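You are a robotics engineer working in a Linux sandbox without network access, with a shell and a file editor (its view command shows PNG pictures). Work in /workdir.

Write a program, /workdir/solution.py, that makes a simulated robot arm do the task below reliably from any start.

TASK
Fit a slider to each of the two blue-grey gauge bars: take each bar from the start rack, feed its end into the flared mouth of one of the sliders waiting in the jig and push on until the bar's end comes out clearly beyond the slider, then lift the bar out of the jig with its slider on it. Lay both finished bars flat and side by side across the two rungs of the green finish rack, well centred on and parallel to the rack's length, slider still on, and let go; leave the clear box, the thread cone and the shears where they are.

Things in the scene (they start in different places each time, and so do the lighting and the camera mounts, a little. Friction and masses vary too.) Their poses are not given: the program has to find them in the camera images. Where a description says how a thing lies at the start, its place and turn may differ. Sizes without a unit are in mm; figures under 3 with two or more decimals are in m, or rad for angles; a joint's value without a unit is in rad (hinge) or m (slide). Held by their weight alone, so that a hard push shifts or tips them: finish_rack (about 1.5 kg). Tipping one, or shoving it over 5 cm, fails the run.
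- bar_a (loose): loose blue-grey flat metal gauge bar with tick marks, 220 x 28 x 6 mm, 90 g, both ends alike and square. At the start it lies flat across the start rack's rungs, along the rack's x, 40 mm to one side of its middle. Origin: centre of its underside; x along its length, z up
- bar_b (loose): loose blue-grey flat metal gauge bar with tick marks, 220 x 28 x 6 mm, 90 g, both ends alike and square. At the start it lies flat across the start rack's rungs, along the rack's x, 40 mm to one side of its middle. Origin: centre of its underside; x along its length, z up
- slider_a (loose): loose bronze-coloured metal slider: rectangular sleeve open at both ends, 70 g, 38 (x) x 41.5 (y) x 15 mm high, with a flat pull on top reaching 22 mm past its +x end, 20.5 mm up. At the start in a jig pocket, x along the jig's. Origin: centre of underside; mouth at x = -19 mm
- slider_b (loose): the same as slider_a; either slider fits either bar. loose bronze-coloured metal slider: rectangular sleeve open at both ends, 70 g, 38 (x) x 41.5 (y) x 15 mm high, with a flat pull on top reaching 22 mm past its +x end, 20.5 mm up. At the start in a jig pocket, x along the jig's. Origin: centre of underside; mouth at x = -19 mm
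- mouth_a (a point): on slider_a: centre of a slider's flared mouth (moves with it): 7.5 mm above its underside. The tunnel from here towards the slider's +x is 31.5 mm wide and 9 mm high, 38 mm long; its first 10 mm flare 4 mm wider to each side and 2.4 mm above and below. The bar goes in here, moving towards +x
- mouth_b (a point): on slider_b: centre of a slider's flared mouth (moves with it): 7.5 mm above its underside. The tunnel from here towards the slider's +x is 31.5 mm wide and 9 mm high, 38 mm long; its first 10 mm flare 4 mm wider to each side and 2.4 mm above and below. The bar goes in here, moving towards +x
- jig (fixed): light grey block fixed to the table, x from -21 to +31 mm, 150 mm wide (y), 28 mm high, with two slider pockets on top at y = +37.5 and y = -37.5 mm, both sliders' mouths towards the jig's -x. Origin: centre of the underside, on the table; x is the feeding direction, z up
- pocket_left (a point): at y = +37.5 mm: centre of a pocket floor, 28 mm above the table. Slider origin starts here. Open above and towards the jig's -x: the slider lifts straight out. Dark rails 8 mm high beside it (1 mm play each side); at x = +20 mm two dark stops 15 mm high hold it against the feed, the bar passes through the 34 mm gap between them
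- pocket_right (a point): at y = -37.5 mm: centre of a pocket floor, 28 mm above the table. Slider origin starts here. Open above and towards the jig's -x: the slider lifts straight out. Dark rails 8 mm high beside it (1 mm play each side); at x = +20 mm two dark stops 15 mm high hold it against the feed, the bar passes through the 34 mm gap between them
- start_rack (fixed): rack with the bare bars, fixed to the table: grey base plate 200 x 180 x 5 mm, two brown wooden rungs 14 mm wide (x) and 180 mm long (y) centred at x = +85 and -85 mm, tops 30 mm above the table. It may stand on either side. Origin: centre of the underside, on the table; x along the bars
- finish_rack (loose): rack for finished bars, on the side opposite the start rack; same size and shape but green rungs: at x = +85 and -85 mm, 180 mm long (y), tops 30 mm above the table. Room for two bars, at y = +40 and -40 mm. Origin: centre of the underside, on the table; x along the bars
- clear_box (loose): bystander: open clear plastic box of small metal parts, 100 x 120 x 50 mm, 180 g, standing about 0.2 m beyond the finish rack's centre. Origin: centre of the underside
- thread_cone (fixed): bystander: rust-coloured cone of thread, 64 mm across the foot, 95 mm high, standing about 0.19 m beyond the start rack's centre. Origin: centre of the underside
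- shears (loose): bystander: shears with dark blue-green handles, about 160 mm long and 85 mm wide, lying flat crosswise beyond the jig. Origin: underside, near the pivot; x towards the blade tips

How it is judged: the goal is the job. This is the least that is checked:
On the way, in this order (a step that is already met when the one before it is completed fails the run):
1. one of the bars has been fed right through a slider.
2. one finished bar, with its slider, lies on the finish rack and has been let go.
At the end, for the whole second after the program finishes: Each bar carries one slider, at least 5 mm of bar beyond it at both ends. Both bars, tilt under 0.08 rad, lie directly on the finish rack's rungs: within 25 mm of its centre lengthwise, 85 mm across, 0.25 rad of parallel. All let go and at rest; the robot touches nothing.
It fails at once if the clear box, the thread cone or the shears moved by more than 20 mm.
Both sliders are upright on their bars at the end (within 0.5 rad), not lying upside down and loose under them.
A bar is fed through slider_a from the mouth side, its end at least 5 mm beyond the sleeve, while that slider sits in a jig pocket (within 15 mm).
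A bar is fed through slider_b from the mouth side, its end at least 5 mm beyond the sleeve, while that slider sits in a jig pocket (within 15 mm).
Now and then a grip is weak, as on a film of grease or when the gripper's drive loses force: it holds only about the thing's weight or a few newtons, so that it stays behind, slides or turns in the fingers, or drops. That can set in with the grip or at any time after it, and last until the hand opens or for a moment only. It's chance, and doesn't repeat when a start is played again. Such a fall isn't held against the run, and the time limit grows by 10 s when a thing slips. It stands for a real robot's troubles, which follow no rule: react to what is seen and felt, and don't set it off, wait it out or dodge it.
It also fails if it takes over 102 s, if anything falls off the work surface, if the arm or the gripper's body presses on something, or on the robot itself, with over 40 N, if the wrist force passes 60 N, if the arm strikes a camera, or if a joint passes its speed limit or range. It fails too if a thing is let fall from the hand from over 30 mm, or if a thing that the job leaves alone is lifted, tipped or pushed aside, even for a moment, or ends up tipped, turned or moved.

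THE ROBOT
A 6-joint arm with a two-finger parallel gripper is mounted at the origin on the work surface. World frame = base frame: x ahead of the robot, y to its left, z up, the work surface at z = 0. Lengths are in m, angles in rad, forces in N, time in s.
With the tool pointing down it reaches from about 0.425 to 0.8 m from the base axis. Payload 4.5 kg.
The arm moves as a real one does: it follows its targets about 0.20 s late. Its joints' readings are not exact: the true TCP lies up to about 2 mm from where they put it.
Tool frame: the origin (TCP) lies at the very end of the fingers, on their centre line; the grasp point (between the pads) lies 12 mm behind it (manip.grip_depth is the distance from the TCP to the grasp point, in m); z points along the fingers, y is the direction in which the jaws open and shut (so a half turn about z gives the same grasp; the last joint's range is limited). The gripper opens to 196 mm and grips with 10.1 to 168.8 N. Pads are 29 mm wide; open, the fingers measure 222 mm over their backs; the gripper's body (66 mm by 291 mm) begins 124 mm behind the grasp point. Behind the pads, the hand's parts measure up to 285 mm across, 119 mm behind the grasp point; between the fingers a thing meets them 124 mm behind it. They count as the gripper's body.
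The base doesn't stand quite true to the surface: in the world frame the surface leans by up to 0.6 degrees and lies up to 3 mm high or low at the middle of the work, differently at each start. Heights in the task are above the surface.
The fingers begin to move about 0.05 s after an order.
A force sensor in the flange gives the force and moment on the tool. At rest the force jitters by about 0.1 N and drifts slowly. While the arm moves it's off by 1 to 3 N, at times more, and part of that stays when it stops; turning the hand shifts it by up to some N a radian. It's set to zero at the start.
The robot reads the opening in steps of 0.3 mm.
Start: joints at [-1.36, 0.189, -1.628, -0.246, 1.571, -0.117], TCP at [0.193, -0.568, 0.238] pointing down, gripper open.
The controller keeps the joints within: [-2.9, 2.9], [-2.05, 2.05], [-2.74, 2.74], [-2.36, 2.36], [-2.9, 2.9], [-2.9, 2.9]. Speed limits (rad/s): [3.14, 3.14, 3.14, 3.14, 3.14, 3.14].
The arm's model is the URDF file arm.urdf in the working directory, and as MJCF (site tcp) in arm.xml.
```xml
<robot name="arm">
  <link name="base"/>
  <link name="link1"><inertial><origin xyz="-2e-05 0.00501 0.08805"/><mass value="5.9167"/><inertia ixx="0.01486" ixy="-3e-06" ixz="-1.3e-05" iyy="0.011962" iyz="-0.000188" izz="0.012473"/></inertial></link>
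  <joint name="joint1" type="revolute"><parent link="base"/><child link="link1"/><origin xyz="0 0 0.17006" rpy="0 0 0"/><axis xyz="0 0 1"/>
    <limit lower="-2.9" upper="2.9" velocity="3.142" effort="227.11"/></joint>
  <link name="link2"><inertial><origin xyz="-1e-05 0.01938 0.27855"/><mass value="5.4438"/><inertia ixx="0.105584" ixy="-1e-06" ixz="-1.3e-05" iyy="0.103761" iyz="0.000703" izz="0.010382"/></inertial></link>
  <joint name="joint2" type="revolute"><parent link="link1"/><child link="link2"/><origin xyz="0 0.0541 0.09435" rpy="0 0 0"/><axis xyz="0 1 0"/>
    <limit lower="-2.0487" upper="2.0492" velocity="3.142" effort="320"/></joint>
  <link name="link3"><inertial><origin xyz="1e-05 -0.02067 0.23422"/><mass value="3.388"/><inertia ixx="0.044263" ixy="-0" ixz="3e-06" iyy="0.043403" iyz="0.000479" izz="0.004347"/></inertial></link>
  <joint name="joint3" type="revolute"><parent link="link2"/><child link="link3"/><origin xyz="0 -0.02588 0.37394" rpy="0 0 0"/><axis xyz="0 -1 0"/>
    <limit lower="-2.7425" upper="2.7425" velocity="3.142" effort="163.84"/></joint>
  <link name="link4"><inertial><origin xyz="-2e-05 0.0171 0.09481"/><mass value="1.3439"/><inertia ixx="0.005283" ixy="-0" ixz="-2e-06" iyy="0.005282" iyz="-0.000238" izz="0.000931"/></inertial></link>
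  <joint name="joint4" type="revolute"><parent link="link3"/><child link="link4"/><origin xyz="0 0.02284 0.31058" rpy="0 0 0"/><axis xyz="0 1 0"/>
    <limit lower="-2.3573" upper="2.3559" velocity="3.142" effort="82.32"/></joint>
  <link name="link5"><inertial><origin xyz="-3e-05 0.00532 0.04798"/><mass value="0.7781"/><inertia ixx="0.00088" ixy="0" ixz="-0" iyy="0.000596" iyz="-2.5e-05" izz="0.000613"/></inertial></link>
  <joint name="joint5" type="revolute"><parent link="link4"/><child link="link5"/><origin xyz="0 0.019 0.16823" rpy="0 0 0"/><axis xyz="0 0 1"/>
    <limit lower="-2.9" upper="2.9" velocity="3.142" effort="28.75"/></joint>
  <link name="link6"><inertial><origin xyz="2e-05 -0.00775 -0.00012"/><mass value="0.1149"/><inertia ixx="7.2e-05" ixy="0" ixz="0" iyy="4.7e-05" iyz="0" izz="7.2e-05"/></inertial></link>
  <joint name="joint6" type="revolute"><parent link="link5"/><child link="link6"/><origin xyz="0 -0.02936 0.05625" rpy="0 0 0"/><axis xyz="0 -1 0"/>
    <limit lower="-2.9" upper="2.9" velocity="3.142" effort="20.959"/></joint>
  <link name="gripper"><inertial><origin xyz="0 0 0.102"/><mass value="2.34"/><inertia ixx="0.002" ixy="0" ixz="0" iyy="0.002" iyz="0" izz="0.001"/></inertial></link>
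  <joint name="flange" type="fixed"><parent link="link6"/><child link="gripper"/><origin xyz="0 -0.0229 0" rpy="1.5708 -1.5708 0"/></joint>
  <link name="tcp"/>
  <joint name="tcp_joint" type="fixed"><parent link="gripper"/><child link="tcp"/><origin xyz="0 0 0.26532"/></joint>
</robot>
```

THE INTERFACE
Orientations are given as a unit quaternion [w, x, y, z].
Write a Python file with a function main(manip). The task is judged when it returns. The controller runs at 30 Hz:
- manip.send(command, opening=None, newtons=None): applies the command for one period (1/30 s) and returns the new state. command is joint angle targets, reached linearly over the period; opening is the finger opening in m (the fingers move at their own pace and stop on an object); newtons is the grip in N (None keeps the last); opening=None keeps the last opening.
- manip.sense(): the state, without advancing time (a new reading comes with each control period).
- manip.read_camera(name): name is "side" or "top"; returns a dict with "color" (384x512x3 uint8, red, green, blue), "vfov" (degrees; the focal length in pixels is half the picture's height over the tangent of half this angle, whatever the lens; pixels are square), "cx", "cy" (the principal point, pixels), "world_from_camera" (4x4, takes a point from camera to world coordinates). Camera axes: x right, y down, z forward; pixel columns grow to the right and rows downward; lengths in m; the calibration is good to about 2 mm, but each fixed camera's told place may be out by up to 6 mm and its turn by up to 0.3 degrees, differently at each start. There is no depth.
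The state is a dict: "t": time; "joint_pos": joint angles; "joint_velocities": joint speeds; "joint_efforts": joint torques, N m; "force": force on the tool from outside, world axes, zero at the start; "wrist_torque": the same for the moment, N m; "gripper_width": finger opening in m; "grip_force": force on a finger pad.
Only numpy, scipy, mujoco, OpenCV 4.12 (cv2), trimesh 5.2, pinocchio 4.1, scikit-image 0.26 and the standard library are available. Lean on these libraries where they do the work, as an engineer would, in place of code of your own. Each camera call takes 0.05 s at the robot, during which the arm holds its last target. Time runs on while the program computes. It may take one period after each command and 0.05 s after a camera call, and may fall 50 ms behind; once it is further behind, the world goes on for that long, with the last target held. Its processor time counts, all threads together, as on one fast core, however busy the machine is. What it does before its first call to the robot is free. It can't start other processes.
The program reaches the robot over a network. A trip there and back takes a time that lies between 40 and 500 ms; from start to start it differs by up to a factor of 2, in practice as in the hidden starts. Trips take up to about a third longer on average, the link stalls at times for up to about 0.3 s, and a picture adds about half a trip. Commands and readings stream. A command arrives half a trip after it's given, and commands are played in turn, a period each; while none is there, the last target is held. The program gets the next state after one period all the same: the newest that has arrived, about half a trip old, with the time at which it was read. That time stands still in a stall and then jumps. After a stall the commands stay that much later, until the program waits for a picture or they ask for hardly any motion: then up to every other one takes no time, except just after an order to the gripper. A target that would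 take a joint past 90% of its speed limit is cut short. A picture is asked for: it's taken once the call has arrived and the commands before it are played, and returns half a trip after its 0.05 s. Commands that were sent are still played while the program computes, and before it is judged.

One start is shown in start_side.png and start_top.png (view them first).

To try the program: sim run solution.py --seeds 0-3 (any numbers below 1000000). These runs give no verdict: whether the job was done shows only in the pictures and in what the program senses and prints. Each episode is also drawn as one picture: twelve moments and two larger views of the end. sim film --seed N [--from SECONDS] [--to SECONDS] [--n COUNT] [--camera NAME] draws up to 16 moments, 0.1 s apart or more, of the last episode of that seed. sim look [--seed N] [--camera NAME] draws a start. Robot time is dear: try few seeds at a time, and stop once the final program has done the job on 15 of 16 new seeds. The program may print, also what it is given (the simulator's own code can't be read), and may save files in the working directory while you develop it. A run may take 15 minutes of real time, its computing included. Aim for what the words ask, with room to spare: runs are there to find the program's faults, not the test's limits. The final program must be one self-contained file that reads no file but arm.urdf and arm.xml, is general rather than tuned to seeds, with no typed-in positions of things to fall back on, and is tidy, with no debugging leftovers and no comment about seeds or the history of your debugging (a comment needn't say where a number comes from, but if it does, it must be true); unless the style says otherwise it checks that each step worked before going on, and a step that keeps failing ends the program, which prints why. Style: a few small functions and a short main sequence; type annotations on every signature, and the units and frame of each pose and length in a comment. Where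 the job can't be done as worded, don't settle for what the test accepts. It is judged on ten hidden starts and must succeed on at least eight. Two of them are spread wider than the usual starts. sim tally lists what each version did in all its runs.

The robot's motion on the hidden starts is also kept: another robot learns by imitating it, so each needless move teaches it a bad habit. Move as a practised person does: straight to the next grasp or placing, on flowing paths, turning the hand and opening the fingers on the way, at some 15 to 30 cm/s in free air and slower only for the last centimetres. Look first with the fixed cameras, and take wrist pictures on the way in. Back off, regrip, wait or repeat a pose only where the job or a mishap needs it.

View /workdir/start_side.png

View /workdir/start_top.png

```bash
cd /workdir; ls -la; cat arm.xml; sim --help; sim run --help; sim look --help; sim film --help; nproc
```

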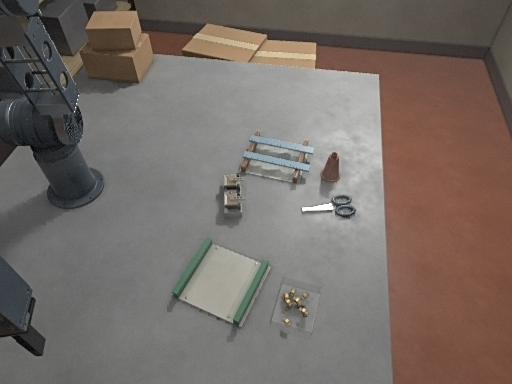

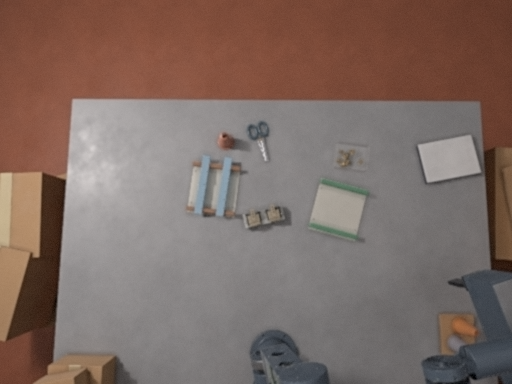

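```text
total 480
drwxr-xr-x  3 agent agent   4096 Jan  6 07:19 .
drwxr-xr-x 23 root  root    4096 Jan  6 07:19 ..
-rw-r--r--  1 agent agent   3059 Jan  1  1970 arm.urdf
-rw-r--r--  1 agent agent   2099 Jan  1  1970 arm.xml
drwxr-xr-x  2 agent agent   4096 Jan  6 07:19 pics
-rw-r--r--  1 agent agent 245692 Jan  1  1970 start_side.png
-rw-r--r--  1 agent agent 224951 Jan  1  1970 start_top.png
<mujoco model="arm">
  <compiler angle="radian" eulerseq="XYZ"/>
  <worldbody>
    <body name="link1" pos="0 0 0.17006" euler="0 0 0">
      <joint name="joint1" axis="0 0 1" range="-2.9 2.9" armature="1.38"/>
      <inertial pos="-2e-05 0.00501 0.08805" mass="5.9167" fullinertia="0.01486 0.011962 0.012473 -3e-06 -1.3e-05 -0.000188"/>
      <body name="link2" pos="0 0.0541 0.09435" euler="0 0 0">
        <joint name="joint2" axis="0 1 0" range="-2.0487 2.0492" armature="2.33"/>
        <inertial pos="-1e-05 0.01938 0.27855" mass="5.4438" fullinertia="0.105584 0.103761 0.010382 -1e-06 -1.3e-05 0.000703"/>
        <body name="link3" pos="0 -0.02588 0.37394" euler="0 0 0">
          <joint name="joint3" axis="0 -1 0" range="-2.7425 2.7425" armature="0.855"/>
          <inertial pos="1e-05 -0.02067 0.23422" mass="3.388" fullinertia="0.044263 0.043403 0.004347 -0 3e-06 0.000479"/>
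          <body name="link4" pos="0 0.02284 0.31058" euler="0 0 0">
            <joint name="joint4" axis="0 1 0" range="-2.3573 2.3559" armature="0.515"/>
            <inertial pos="-2e-05 0.0171 0.09481" mass="1.3439" fullinertia="0.005283 0.005282 0.000931 -0 -2e-06 -0.000238"/>
            <body name="link5" pos="0 0.019 0.16823" euler="0 0 0">
              <joint name="joint5" axis="0 0 1" range="-2.9 2.9" armature="0.165"/>
              <inertial pos="-3e-05 0.00532 0.04798" mass="0.7781" fullinertia="0.00088 0.000596 0.000613 0 -0 -2.5e-05"/>
              <body name="link6" pos="0 -0.02936 0.05625" euler="0 0 0">
                <joint name="joint6" axis="0 -1 0" range="-2.9 2.9" armature="0.117"/>
                <inertial pos="2e-05 -0.00775 -0.00012" mass="0.1149" fullinertia="7.2e-05 4.7e-05 7.2e-05 0 0 0"/>
                <body name="gripper" pos="0 -0.0229 0" euler="1.5708 -1.5708 0">
                  <inertial pos="0 0 0.102" mass="2.34" diaginertia="0.002 0.002 0.001"/>
                  <site name="tcp" pos="0 0 0.26532"/>
                </body>
              </body>
            </body>
          </body>
        </body>
      </body>
    </body>
  </worldbody>
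</mujoco>usage: sim [-h] {run,look,film,tally} ...

positional arguments:
  {run,look,film,tally}

options:
  -h, --help            show this help message and exit
usage: sim run [-h] [--seeds SEEDS] [--film] program

positional arguments:
  program

options:
  -h, --help     show this help message and exit
  --seeds SEEDS
  --film
usage: sim look [-h] [--seed SEED] [--camera CAMERA]

options:
  -h, --help       show this help message and exit
  --seed SEED
  --camera CAMERA
usage: sim film [-h] [--seed SEED] [--from START] [--to STOP] [--n N]
                [--camera CAMERA]

options:
  -h, --help       show this help message and exit
  --seed SEED
  --from START
  --to STOP
  --n N
  --camera CAMERA
4
```

```bash
cd /workdir; ls pics; for s in 0 1; do sim look --seed $s; done; sim look --seed 0 --camera top; ls -la pics; sim tally; python -c "import sys;print(sys.version)"
```

```text
picture: /workdir/pics/look_1.png
picture: /workdir/pics/look_2.png
picture: /workdir/pics/look_3.png
total 712
drwxr-xr-x 2 agent agent   4096 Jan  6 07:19 .
drwxr-xr-x 3 agent agent   4096 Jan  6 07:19 ..
-rw-r--r-- 1 agent agent 245604 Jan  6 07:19 look_1.png
-rw-r--r-- 1 agent agent 247388 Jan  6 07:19 look_2.png
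-rw-r--r-- 1 agent agent 224377 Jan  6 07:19 look_3.png
no runs yet
3.13.15 (main, Aug  5 2026, 12:25:43) [GCC 15.3.0]
```

```bash
cd /workdir; mkdir -p dev data; cat > dev/capture.py <<'E'
import numpy as np, pickle, time, os
def main(manip):
    s=manip.sense()
    print(s, [a for a in dir(manip) if not a.startswith('_')], manip.grip_depth)
    out={}
    for k in range(3):
        for n in ("top","side"):
            c=manip.read_camera(n); out[(n,k)]=c
            print(n,manip.sense()['t'])
    print({k:v for k,v in c.items() if k!='color'}); print({k:v for k,v in out[('top',0)].items() if k!='color'})
    i=0
    while os.path.exists(f'/workdir/data/cap{i}.pkl'): i+=1
    pickle.dump(out,open(f'/workdir/data/cap{i}.pkl','wb')); print(i)
E
sim run dev/capture.py --seeds 0; ls data
```

View /workdir/pics/look_2.png

```text
seed 0: ran (2.29 s)
  peaks (forces smoothed over 0.04 s; joint_speed as a share of its limit): {'wrist_N': 0.03, 'joint_speed': 0.0}
  printed:
    {'t': 0.0, 'joint_pos': array([-1.36001262,  0.18887362, -1.62874771, -0.24561482,  1.57080057,
           -0.11703499]), 'joint_velocities': array([ 0.00132503, -0.00141419, -0.00328387, -0.00136048, -0.00212197,
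            0.00022924]), 'joint_efforts': array([-6.48965948e-02, -4.27295382e+01,  2.92794970e+01, -8.22794608e+00,
           -6.40032970e-03,  4.09380378e-03]), 'force': array([0., 0., 0.]), 'wrist_torque': array([-6.84788710e-05, -9.63519592e-04,  5.82843022e-04]), 'grip_force': 0.0, 'gripper_width': 0.196544} ['Unreachable', 'grip_depth', 'read_camera', 'send', 'sense'] 0.0115
    top 0.125
    side 0.3
    top 0.45
    side 0.625
    top 0.7917
    side 0.9583
    {'vfov': 52.12782635353879, 'cx': 258.5942623228668, 'cy': 190.7336291680056, 'world_from_camera': array([[ 0.98396147,  0.13892495, -0.11189137,  0.71140447],
           [ 0.17827297, -0.74401646,  0.64393963, -0.69457099],
           [ 0.00621026, -0.653559  , -0.7568501 ,  0.91493656],
           [ 0.        ,  0.        ,  0.        ,  1.        ]])}
    {'vfov': 55.182681314440174, 'cx': 257.28178095564516, 'cy': 193.7687630544578, 'world_from_camera': array([[-0.00733495, -0.99264034,  0.1208774 ,  0.42158445],
           [-0.99996438,  0.00778574,  0.00325749,  0.030273  ],
           [-0.00417464, -0.1208492 , -0.9926621 ,  1.39004011],
           [ 0.        ,  0.        ,  0.        ,  1.        ]])}
    0
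1 run
cap0.pkl
```

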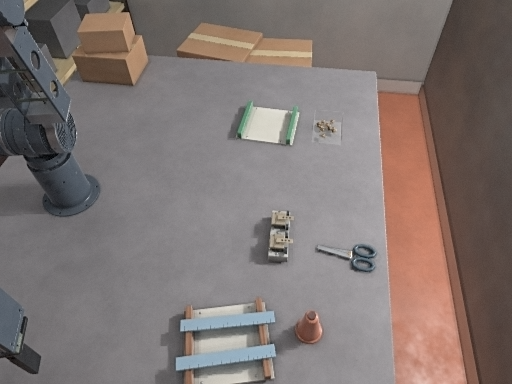

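```bash
cd /workdir; for s in 2 3 4 5 6 7 8 9 10 11 12 13; do sim look --seed $s --camera side; sim look --seed $s --camera top; done | tail -2
python - <<'E'
import cv2,numpy as np,pickle
d=pickle.load(open('data/cap0.pkl','rb'))
s=d[('side',0)]['color'][...,::-1]; t=d[('top',0)]['color'][...,::-1]
print(np.std(d[('top',0)]['color'].astype(float)-d[('top',1)]['color']),np.std(d[('side',0)]['color'].astype(float)-d[('side',1)]['color']))
a=cv2.resize(s[120:230,200:340],None,fx=8,fy=8,interpolation=cv2.INTER_CUBIC)
b=cv2.resize(t[140:250,170:310],None,fx=8,fy=8,interpolation=cv2.INTER_CUBIC)
cv2.imwrite('pics/z.png',np.vstack([a,b]))
ims=[cv2.imread(f'pics/look_{i}.png') for i in range(4,28)]
cv2.imwrite('pics/ms.png',np.vstack([np.hstack(ims[0::2][r*4:r*4+4]) for r in range(3)]))
cv2.imwrite('pics/mt.png',np.vstack([np.hstack(ims[1::2][r*4:r*4+4]) for r in range(3)]))
E
```

View /workdir/pics/z.png

View /workdir/pics/ms.png

View /workdir/pics/mt.png

```text
picture: /workdir/pics/look_26.png
picture: /workdir/pics/look_27.png
2.160264344164418 2.3147468855584674
```

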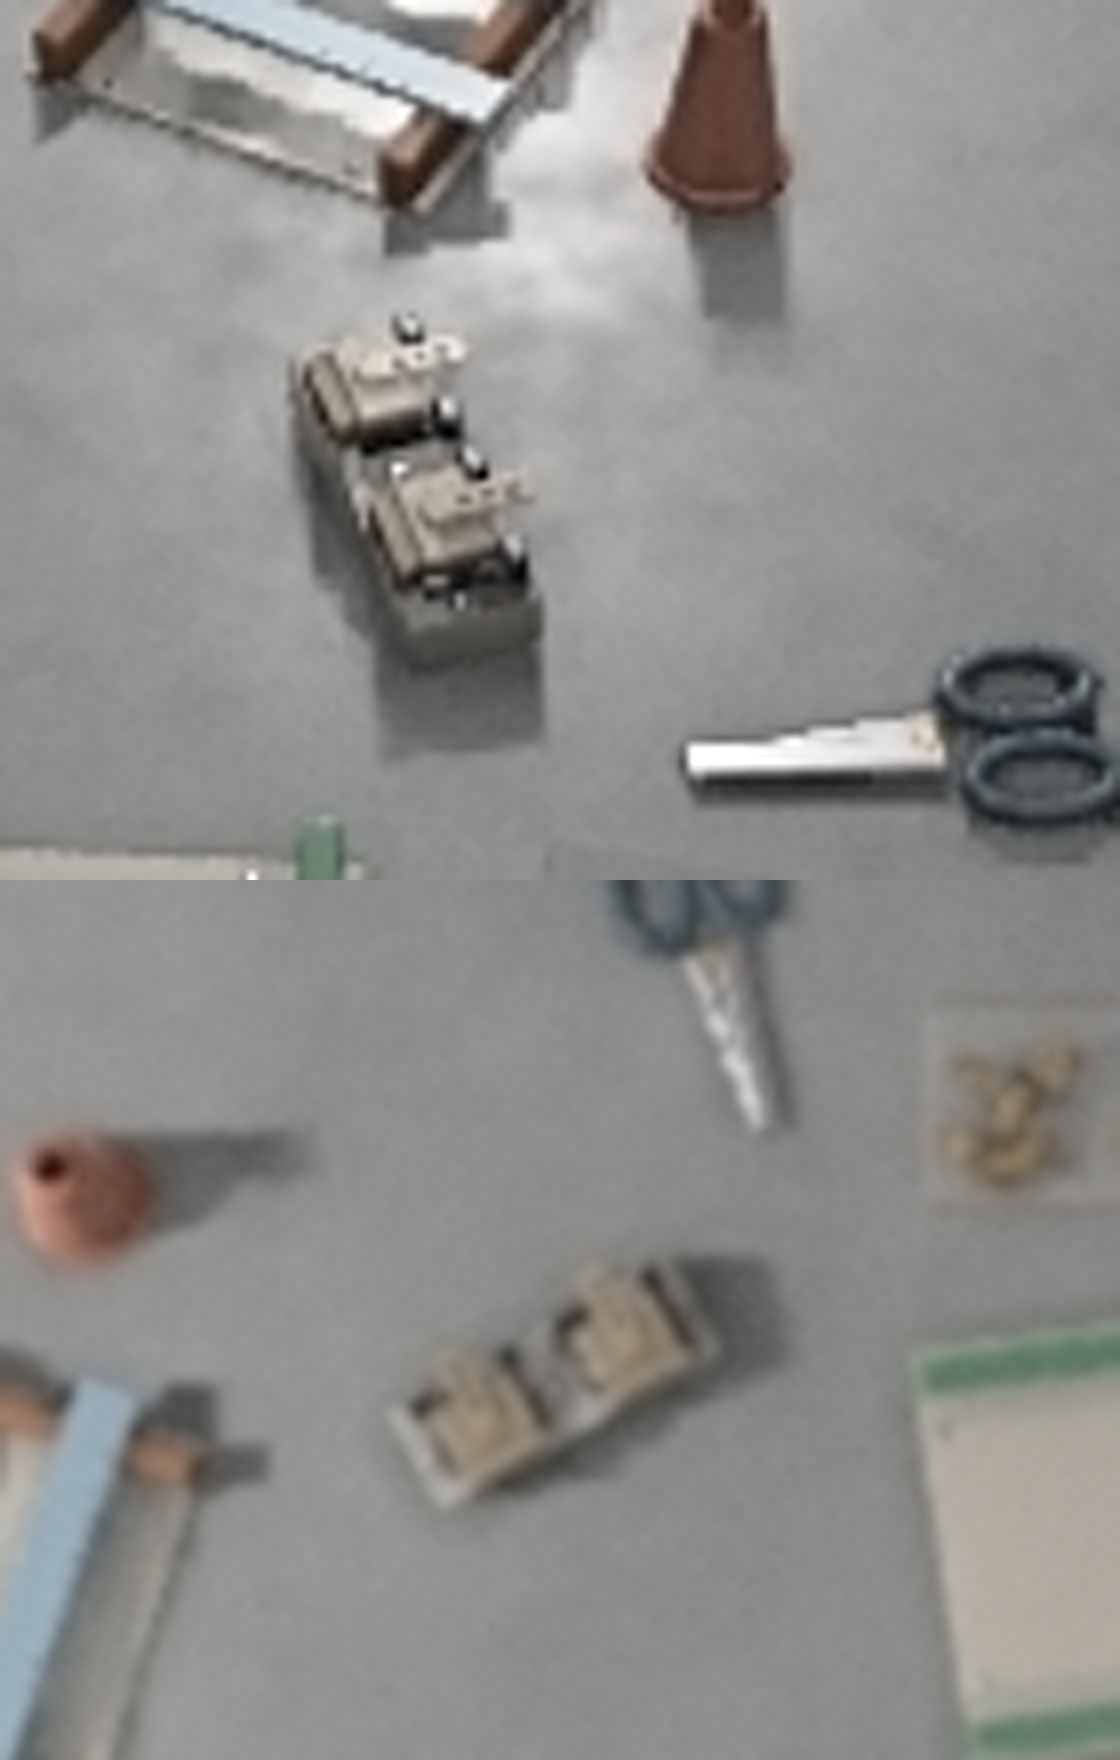

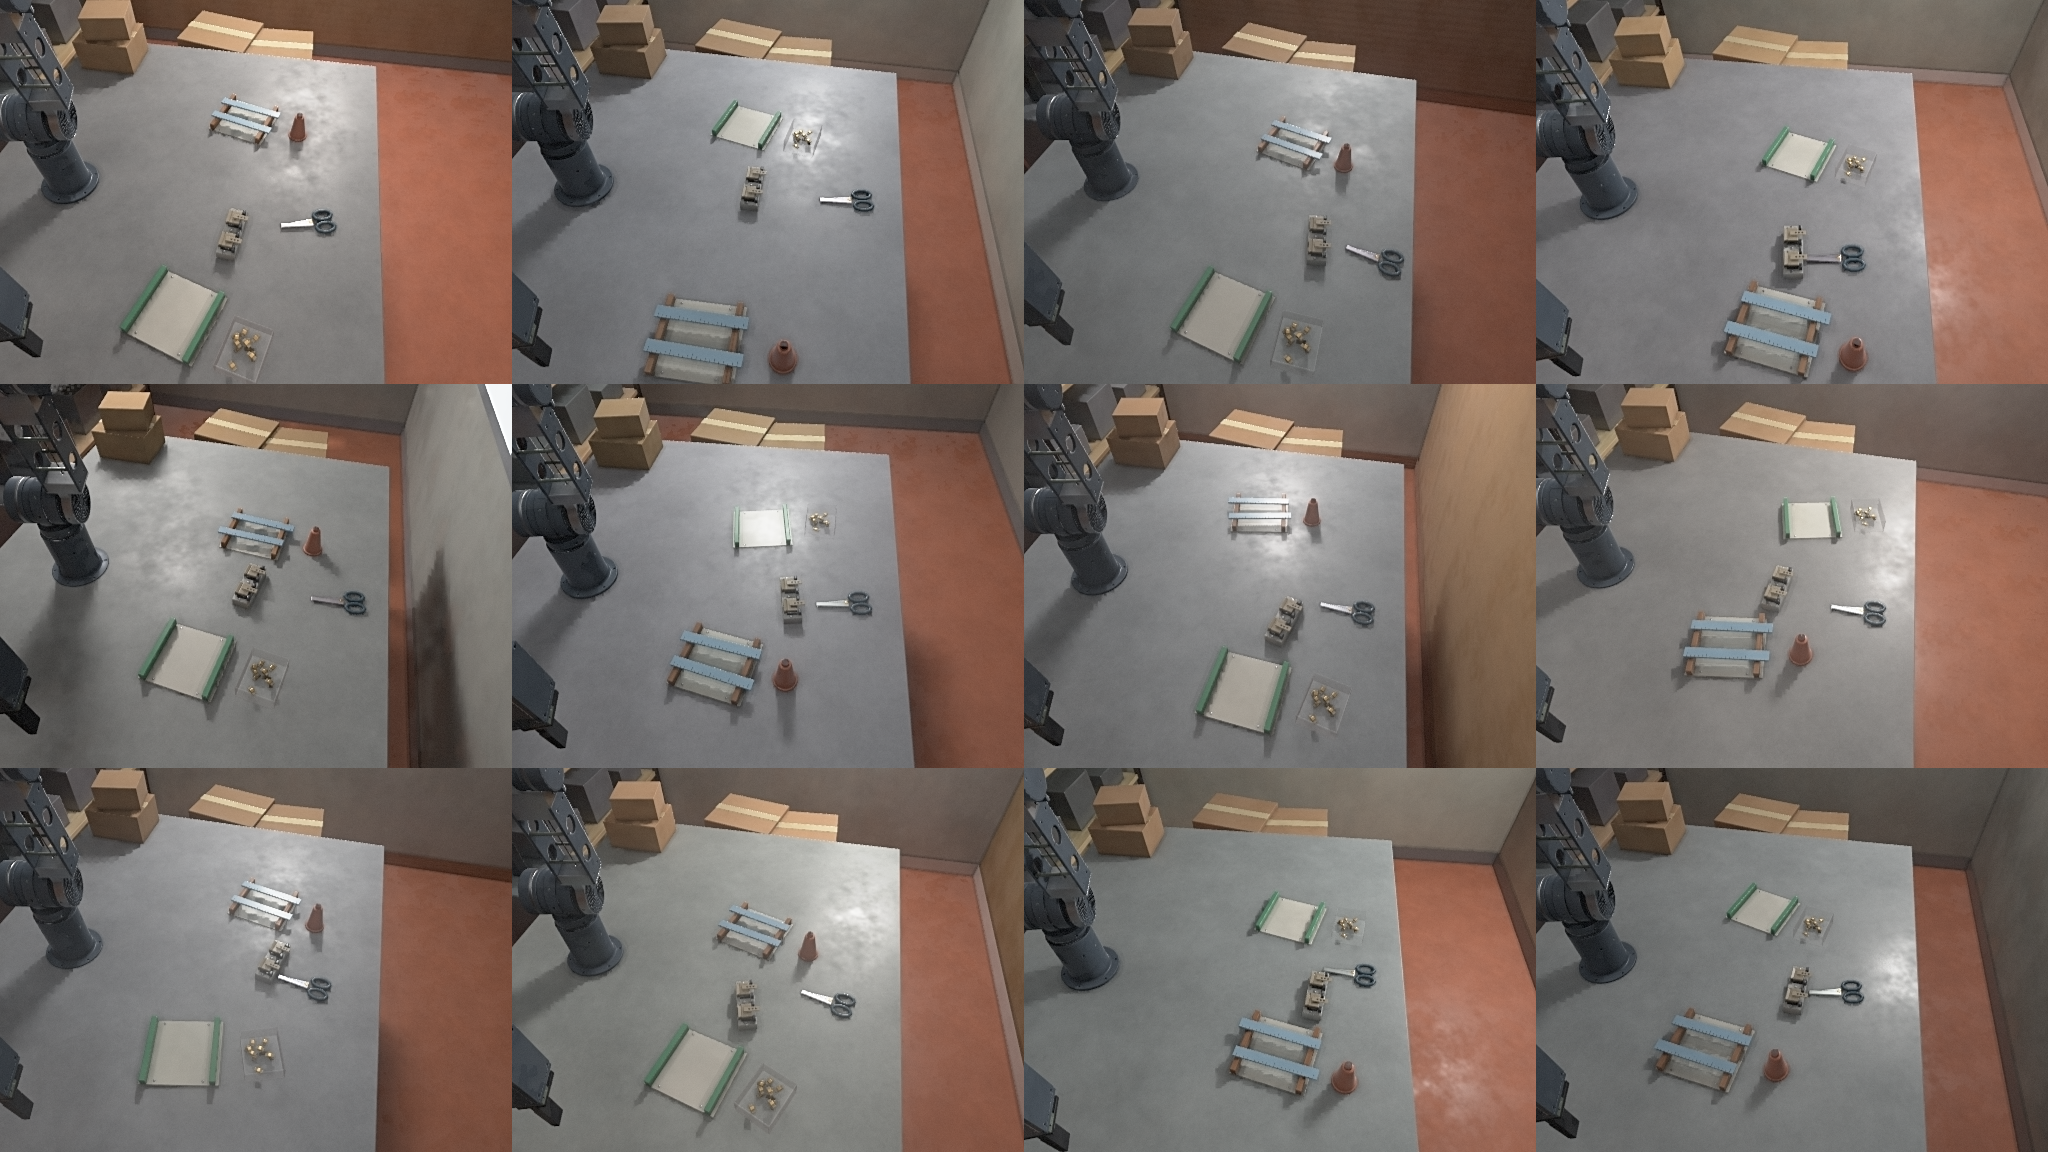

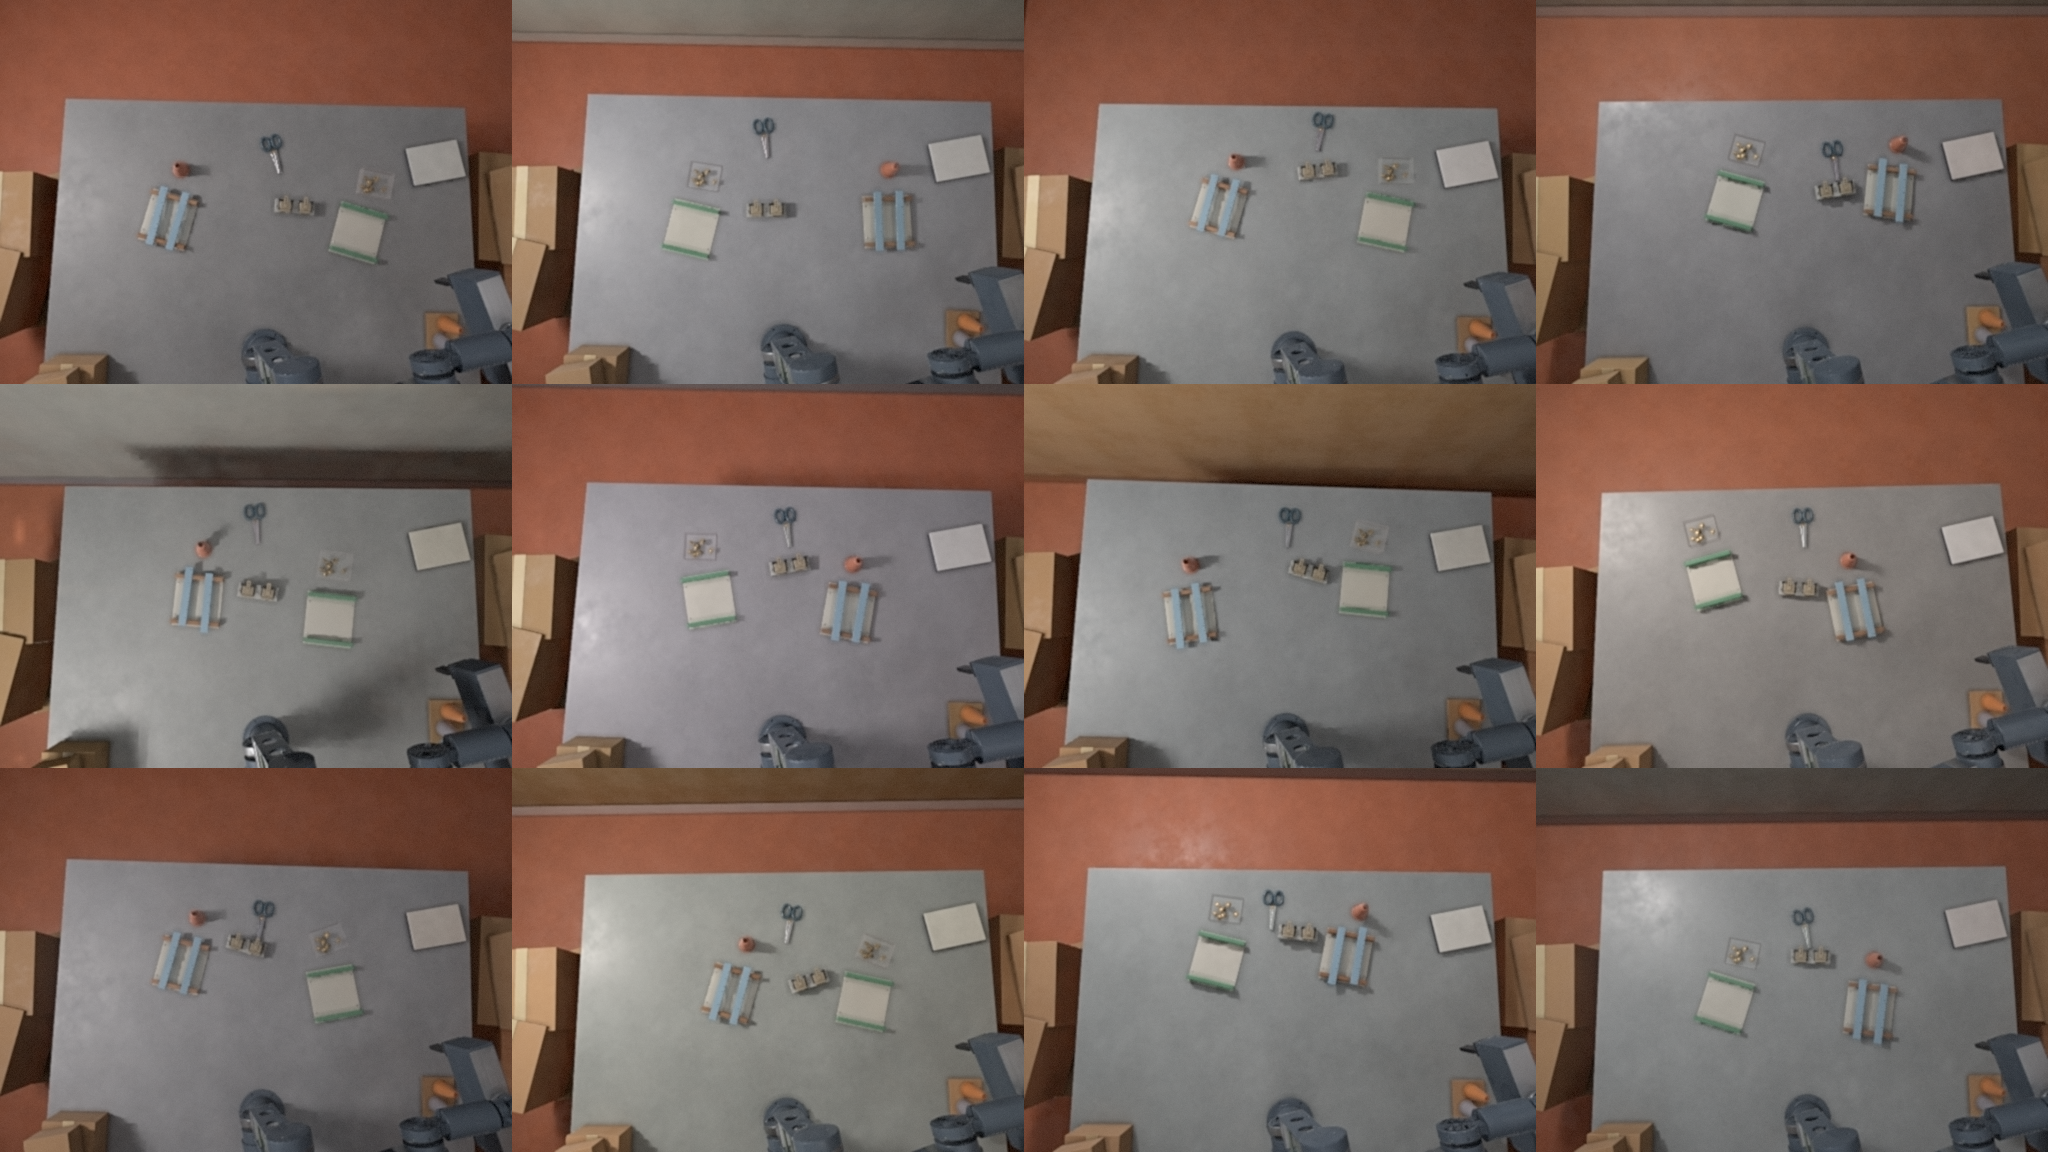

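```bash
cd /workdir; cat > dev/capture.py <<'E'
import numpy as np, pickle
def main(manip):
    out={n:manip.read_camera(n) for n in ("top","side")}
    tag='%06d'%(abs(out['top']['world_from_camera'][0,3])*1e6)
    pickle.dump(out,open(f'/workdir/data/s_{tag}.pkl','wb')); print(tag, manip.sense()['t'], [ (round(c['vfov'],2),round(c['cx'],1),round(c['cy'],1),c['world_from_camera'][:3,3].round(3)) for c in out.values()])
E
sim run dev/capture.py --seeds 0-11 | tee data/cap.log | grep -v -e peaks -e printed
```

```text
seed 0: ran (1.63 s)
    421584 0.3 [(55.18, 257.3, 193.8, array([0.422, 0.03 , 1.39 ])), (52.13, 258.6, 190.7, array([ 0.711, -0.695,  0.915]))]
seed 1: ran (1.77 s)
    415510 0.4083 [(55.18, 257.3, 193.8, array([0.416, 0.049, 1.41 ])), (52.13, 258.6, 190.7, array([ 0.719, -0.675,  0.93 ]))]
seed 2: ran (1.71 s)
    412780 0.3583 [(55.18, 257.3, 193.8, array([0.413, 0.056, 1.413])), (52.13, 258.6, 190.7, array([ 0.705, -0.678,  0.947]))]
seed 3: ran (1.78 s)
    414273 0.425 [(55.18, 257.3, 193.8, array([0.414, 0.045, 1.411])), (52.13, 258.6, 190.7, array([ 0.682, -0.668,  0.914]))]
seed 4: ran (1.73 s)
    413203 0.375 [(55.18, 257.3, 193.8, array([0.413, 0.038, 1.416])), (52.13, 258.6, 190.7, array([ 0.732, -0.701,  0.949]))]
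seed 5: ran (1.7 s)
    414050 0.35 [(55.18, 257.3, 193.8, array([0.414, 0.048, 1.399])), (52.13, 258.6, 190.7, array([ 0.694, -0.686,  0.929]))]
seed 6: ran (1.63 s)
    450961 0.3 [(55.18, 257.3, 193.8, array([0.451, 0.032, 1.405])), (52.13, 258.6, 190.7, array([ 0.718, -0.691,  0.93 ]))]
seed 7: ran (1.84 s)
    394110 0.475 [(55.18, 257.3, 193.8, array([0.394, 0.028, 1.393])), (52.13, 258.6, 190.7, array([ 0.688, -0.701,  0.933]))]
seed 8: ran (1.67 s)
    440678 0.325 [(55.18, 257.3, 193.8, array([0.441, 0.058, 1.405])), (52.13, 258.6, 190.7, array([ 0.729, -0.687,  0.955]))]
seed 9: ran (1.69 s)
    423706 0.3417 [(55.18, 257.3, 193.8, array([0.424, 0.053, 1.413])), (52.13, 258.6, 190.7, array([ 0.731, -0.67 ,  0.94 ]))]
seed 10: ran (1.81 s)
    450299 0.4417 [(55.18, 257.3, 193.8, array([0.45 , 0.033, 1.421])), (52.13, 258.6, 190.7, array([ 0.735, -0.674,  0.953]))]
seed 11: ran (1.67 s)
    405292 0.325 [(55.18, 257.3, 193.8, array([0.405, 0.045, 1.416])), (52.13, 258.6, 190.7, array([ 0.714, -0.688,  0.959]))]
12 run
```

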